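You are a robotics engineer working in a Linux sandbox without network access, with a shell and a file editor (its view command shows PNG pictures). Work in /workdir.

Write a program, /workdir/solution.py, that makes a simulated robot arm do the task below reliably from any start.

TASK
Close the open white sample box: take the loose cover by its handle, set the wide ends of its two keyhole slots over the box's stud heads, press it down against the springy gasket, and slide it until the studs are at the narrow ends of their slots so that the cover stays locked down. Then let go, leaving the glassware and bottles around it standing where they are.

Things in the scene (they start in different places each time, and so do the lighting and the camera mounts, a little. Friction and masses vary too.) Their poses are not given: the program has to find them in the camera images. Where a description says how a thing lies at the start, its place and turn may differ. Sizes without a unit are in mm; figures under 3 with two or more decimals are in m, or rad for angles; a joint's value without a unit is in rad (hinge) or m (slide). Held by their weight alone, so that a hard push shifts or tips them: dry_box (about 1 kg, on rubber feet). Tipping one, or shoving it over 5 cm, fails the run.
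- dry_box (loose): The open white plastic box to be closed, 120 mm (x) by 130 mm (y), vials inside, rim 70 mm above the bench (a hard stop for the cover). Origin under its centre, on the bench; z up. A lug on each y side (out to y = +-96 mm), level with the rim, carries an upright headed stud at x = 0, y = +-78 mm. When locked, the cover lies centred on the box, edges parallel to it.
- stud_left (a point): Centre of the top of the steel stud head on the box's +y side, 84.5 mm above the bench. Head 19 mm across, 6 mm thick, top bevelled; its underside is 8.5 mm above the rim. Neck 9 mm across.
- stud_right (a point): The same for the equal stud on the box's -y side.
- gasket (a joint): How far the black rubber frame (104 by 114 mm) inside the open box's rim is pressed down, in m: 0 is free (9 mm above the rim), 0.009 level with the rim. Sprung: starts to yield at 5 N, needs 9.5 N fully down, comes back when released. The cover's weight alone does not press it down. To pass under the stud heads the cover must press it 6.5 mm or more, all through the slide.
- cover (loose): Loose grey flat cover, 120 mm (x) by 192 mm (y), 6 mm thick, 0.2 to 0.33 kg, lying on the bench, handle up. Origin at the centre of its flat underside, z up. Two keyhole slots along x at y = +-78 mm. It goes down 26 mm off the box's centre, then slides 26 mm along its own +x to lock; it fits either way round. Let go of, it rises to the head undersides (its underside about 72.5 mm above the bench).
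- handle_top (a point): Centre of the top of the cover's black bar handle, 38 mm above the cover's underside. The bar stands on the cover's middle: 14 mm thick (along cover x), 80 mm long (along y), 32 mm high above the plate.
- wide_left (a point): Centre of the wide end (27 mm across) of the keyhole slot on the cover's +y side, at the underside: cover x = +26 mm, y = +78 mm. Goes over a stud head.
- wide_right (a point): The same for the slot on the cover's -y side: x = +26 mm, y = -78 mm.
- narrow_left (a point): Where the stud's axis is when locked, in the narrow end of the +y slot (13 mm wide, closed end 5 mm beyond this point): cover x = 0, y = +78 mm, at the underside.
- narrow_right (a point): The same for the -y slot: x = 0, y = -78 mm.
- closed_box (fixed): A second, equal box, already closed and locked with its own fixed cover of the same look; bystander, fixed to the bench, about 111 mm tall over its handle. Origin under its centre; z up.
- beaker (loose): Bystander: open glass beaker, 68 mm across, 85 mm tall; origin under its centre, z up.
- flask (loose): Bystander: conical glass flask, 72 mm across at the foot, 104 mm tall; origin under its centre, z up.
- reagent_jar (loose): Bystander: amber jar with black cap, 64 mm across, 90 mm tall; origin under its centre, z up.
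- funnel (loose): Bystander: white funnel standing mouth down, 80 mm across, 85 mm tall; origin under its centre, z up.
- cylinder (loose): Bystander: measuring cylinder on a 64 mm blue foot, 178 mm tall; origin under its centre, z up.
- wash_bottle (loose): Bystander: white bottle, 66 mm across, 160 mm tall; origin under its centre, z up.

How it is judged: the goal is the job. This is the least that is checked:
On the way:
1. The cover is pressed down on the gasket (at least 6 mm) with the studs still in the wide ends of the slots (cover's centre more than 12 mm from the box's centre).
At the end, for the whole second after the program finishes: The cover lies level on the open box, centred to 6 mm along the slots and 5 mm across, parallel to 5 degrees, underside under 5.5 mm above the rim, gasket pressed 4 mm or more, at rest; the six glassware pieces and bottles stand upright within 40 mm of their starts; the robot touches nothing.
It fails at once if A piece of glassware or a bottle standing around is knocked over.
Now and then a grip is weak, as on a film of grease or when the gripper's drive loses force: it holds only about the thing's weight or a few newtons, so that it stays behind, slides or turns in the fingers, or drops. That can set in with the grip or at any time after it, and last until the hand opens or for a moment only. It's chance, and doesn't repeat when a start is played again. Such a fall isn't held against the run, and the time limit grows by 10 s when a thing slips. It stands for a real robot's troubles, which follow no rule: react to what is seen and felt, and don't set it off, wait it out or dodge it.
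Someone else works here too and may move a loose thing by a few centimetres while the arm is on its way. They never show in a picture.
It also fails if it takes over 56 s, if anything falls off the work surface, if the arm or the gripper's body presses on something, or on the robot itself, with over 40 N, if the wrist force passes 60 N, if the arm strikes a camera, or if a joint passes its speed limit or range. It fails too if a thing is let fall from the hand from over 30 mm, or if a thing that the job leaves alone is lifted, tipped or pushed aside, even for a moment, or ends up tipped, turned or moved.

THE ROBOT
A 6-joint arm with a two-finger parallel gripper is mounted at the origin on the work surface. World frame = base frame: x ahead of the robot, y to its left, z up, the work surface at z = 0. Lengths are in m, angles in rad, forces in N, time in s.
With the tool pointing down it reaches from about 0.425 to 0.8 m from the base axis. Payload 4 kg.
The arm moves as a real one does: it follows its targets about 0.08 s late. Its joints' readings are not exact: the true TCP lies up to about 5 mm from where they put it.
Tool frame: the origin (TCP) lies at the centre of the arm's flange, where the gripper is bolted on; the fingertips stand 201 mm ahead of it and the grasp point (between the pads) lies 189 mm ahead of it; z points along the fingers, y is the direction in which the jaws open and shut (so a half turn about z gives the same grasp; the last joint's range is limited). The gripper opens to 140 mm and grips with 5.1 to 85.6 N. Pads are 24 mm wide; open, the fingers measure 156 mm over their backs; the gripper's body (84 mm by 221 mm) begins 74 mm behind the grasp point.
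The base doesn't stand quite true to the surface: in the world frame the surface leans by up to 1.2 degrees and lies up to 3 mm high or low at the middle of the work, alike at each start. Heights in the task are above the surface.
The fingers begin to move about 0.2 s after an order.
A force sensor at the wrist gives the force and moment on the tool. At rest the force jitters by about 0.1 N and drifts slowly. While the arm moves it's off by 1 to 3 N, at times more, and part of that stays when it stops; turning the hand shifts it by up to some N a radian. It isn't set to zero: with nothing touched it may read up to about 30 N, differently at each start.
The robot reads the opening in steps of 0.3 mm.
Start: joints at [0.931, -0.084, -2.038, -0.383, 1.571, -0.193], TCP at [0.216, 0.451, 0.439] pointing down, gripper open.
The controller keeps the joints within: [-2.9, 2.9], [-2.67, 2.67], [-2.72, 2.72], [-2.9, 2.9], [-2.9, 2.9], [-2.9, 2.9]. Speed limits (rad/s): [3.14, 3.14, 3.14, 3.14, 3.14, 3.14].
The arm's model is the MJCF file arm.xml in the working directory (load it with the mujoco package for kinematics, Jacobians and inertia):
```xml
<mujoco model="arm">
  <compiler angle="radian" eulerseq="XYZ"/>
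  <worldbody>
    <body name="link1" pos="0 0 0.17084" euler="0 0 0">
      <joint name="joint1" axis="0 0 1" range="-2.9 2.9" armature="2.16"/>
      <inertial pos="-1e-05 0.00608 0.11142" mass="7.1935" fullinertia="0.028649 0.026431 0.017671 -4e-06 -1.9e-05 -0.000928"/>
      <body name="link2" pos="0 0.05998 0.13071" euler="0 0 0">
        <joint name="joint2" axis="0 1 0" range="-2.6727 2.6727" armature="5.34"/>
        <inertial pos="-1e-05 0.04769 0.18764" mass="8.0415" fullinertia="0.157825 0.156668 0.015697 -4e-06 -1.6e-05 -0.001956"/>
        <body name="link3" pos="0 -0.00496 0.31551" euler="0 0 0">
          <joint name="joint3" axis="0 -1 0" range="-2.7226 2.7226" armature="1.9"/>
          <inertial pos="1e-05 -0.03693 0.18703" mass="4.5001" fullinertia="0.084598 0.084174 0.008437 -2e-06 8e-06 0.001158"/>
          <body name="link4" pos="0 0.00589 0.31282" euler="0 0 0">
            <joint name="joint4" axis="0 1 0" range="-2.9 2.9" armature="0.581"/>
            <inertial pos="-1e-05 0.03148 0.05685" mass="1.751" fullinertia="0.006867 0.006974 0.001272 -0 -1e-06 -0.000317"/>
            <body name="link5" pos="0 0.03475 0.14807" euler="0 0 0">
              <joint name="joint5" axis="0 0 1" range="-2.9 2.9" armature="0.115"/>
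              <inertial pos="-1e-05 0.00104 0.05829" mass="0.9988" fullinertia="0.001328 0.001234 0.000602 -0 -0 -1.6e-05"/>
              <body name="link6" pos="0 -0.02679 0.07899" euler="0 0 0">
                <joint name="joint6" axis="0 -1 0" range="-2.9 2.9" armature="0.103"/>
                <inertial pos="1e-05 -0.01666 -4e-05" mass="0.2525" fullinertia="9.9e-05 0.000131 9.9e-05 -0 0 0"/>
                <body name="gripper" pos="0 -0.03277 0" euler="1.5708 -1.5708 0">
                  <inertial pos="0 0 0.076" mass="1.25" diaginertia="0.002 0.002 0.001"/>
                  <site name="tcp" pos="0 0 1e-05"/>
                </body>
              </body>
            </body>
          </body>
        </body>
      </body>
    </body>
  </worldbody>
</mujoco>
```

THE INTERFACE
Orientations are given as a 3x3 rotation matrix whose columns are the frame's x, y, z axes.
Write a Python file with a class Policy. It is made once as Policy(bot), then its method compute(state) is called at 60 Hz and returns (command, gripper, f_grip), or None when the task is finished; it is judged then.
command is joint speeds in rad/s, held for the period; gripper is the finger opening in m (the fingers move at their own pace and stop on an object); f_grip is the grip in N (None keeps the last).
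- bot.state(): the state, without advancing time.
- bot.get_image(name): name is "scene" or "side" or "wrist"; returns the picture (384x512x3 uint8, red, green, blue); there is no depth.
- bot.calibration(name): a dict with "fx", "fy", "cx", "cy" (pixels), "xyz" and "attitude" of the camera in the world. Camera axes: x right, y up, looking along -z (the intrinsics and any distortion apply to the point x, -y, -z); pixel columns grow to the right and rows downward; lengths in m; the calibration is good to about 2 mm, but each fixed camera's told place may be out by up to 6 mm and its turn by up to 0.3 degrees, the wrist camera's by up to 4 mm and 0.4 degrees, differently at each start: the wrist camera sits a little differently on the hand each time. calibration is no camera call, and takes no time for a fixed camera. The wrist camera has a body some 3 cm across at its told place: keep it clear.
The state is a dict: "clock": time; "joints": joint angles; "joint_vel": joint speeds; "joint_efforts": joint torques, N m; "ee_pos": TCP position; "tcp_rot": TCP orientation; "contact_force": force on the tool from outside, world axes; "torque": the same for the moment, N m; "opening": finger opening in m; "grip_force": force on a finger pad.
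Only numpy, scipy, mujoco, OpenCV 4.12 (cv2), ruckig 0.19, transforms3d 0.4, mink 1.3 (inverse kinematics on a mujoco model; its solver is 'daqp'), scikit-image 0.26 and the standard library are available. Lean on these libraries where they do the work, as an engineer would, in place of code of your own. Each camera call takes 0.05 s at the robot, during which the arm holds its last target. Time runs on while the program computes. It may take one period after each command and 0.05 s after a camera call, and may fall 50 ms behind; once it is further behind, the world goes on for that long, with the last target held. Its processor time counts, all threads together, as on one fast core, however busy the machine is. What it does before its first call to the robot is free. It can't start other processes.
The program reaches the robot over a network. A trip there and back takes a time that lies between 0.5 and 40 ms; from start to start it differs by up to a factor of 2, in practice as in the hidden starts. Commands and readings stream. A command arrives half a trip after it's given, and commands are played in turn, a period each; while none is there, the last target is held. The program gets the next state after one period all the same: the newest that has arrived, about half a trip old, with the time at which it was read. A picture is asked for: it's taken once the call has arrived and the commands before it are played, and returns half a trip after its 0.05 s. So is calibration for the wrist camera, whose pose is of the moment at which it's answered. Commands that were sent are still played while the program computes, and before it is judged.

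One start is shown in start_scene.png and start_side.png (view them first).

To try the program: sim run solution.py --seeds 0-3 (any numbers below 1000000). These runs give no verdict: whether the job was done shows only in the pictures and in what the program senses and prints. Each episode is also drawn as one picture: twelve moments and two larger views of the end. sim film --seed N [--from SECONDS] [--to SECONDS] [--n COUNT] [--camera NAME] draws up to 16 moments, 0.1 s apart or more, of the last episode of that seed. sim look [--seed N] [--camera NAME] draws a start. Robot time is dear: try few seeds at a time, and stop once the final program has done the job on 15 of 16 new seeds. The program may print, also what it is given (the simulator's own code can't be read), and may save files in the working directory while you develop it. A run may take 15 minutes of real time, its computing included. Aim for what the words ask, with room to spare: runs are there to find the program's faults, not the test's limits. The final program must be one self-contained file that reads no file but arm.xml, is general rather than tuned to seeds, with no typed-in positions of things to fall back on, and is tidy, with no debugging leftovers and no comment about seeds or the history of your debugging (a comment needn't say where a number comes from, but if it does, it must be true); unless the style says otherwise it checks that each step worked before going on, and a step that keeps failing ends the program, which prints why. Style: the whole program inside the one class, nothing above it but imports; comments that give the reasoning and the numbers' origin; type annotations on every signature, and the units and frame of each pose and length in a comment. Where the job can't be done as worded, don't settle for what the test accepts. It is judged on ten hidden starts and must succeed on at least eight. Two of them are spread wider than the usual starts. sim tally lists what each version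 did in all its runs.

```bash
cd /workdir; ls -la; sim --help; cat arm.xml | head -5; nproc
```

View /workdir/start_scene.png

View /workdir/start_side.png

```text
total 572
drwxr-xr-x  3 agent agent   4096 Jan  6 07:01 .
drwxr-xr-x 23 root  root    4096 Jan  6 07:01 ..
-rw-r--r--  1 agent agent   2102 Jan  1  1970 arm.xml
drwxr-xr-x  2 agent agent   4096 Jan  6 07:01 pics
-rw-r--r--  1 agent agent 309409 Jan  1  1970 start_scene.png
-rw-r--r--  1 agent agent 255159 Jan  1  1970 start_side.png
usage: sim [-h] {run,look,film,tally} ...

positional arguments:
  {run,look,film,tally}

options:
  -h, --help            show this help message and exit
<mujoco model="arm">
  <compiler angle="radian" eulerseq="XYZ"/>
  <worldbody>
    <body name="link1" pos="0 0 0.17084" euler="0 0 0">
      <joint name="joint1" axis="0 0 1" range="-2.9 2.9" armature="2.16"/>
4
```

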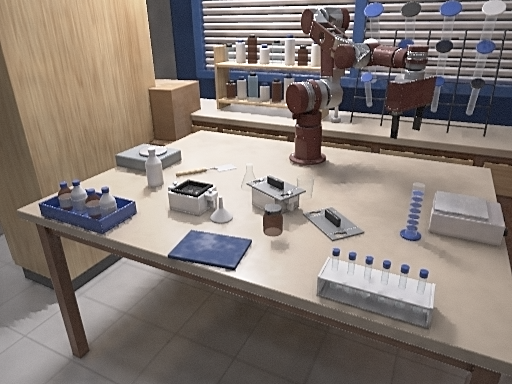

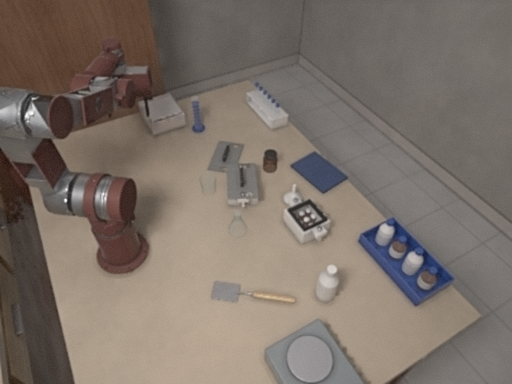

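```bash
cd /workdir; for c in run look film tally; do sim $c --help; done; ls pics; sim tally; python -c "import cv2,mujoco,sys;print(sys.version,mujoco.__version__)"; pip list 2>/dev/null
```

```text
usage: sim run [-h] [--seeds SEEDS] [--film] program

positional arguments:
  program

options:
  -h, --help     show this help message and exit
  --seeds SEEDS
  --film
usage: sim look [-h] [--seed SEED] [--camera CAMERA]

options:
  -h, --help       show this help message and exit
  --seed SEED
  --camera CAMERA
usage: sim film [-h] [--seed SEED] [--from START] [--to STOP] [--n N]
                [--camera CAMERA]

options:
  -h, --help       show this help message and exit
  --seed SEED
  --from START
  --to STOP
  --n N
  --camera CAMERA
usage: sim tally [-h] [program]

positional arguments:
  program

options:
  -h, --help  show this help message and exit
no runs yet
3.13.15 (main, Aug  5 2026, 12:25:43) [GCC 15.3.0] 3.10.0
```

```bash
cd /workdir; for s in 1 2 3; do sim look --seed $s; done; sim look --seed 1 --camera wrist; sim look --seed 1 --camera side; ls -la pics .
```

```text
picture: /workdir/pics/look_1.png
picture: /workdir/pics/look_2.png
picture: /workdir/pics/look_3.png
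picture: /workdir/pics/look_4.png
picture: /workdir/pics/look_5.png
.:
total 572
drwxr-xr-x  3 agent agent   4096 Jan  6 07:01 .
drwxr-xr-x 23 root  root    4096 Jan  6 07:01 ..
-rw-r--r--  1 agent agent   2102 Jan  1  1970 arm.xml
drwxr-xr-x  2 agent agent   4096 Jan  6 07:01 pics
-rw-r--r--  1 agent agent 309409 Jan  1  1970 start_scene.png
-rw-r--r--  1 agent agent 255159 Jan  1  1970 start_side.png

pics:
total 1372
drwxr-xr-x 2 agent agent   4096 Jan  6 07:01 .
drwxr-xr-x 3 agent agent   4096 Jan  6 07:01 ..
-rw-r--r-- 1 agent agent 307018 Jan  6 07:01 look_1.png
-rw-r--r-- 1 agent agent 297441 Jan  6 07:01 look_2.png
-rw-r--r-- 1 agent agent 296645 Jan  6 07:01 look_3.png
-rw-r--r-- 1 agent agent 228316 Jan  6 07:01 look_4.png
-rw-r--r-- 1 agent agent 259654 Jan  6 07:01 look_5.png
```

View /workdir/pics/look_1.png

View /workdir/pics/look_2.png

View /workdir/pics/look_3.png

View /workdir/pics/look_4.png

View /workdir/pics/look_5.png

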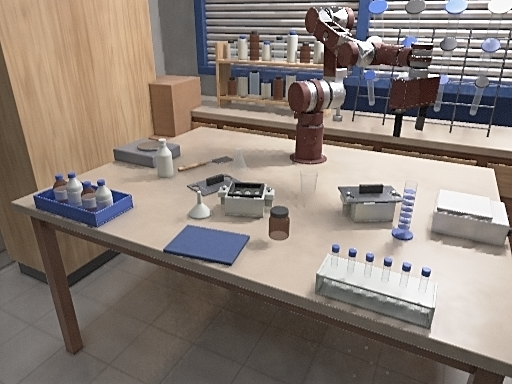

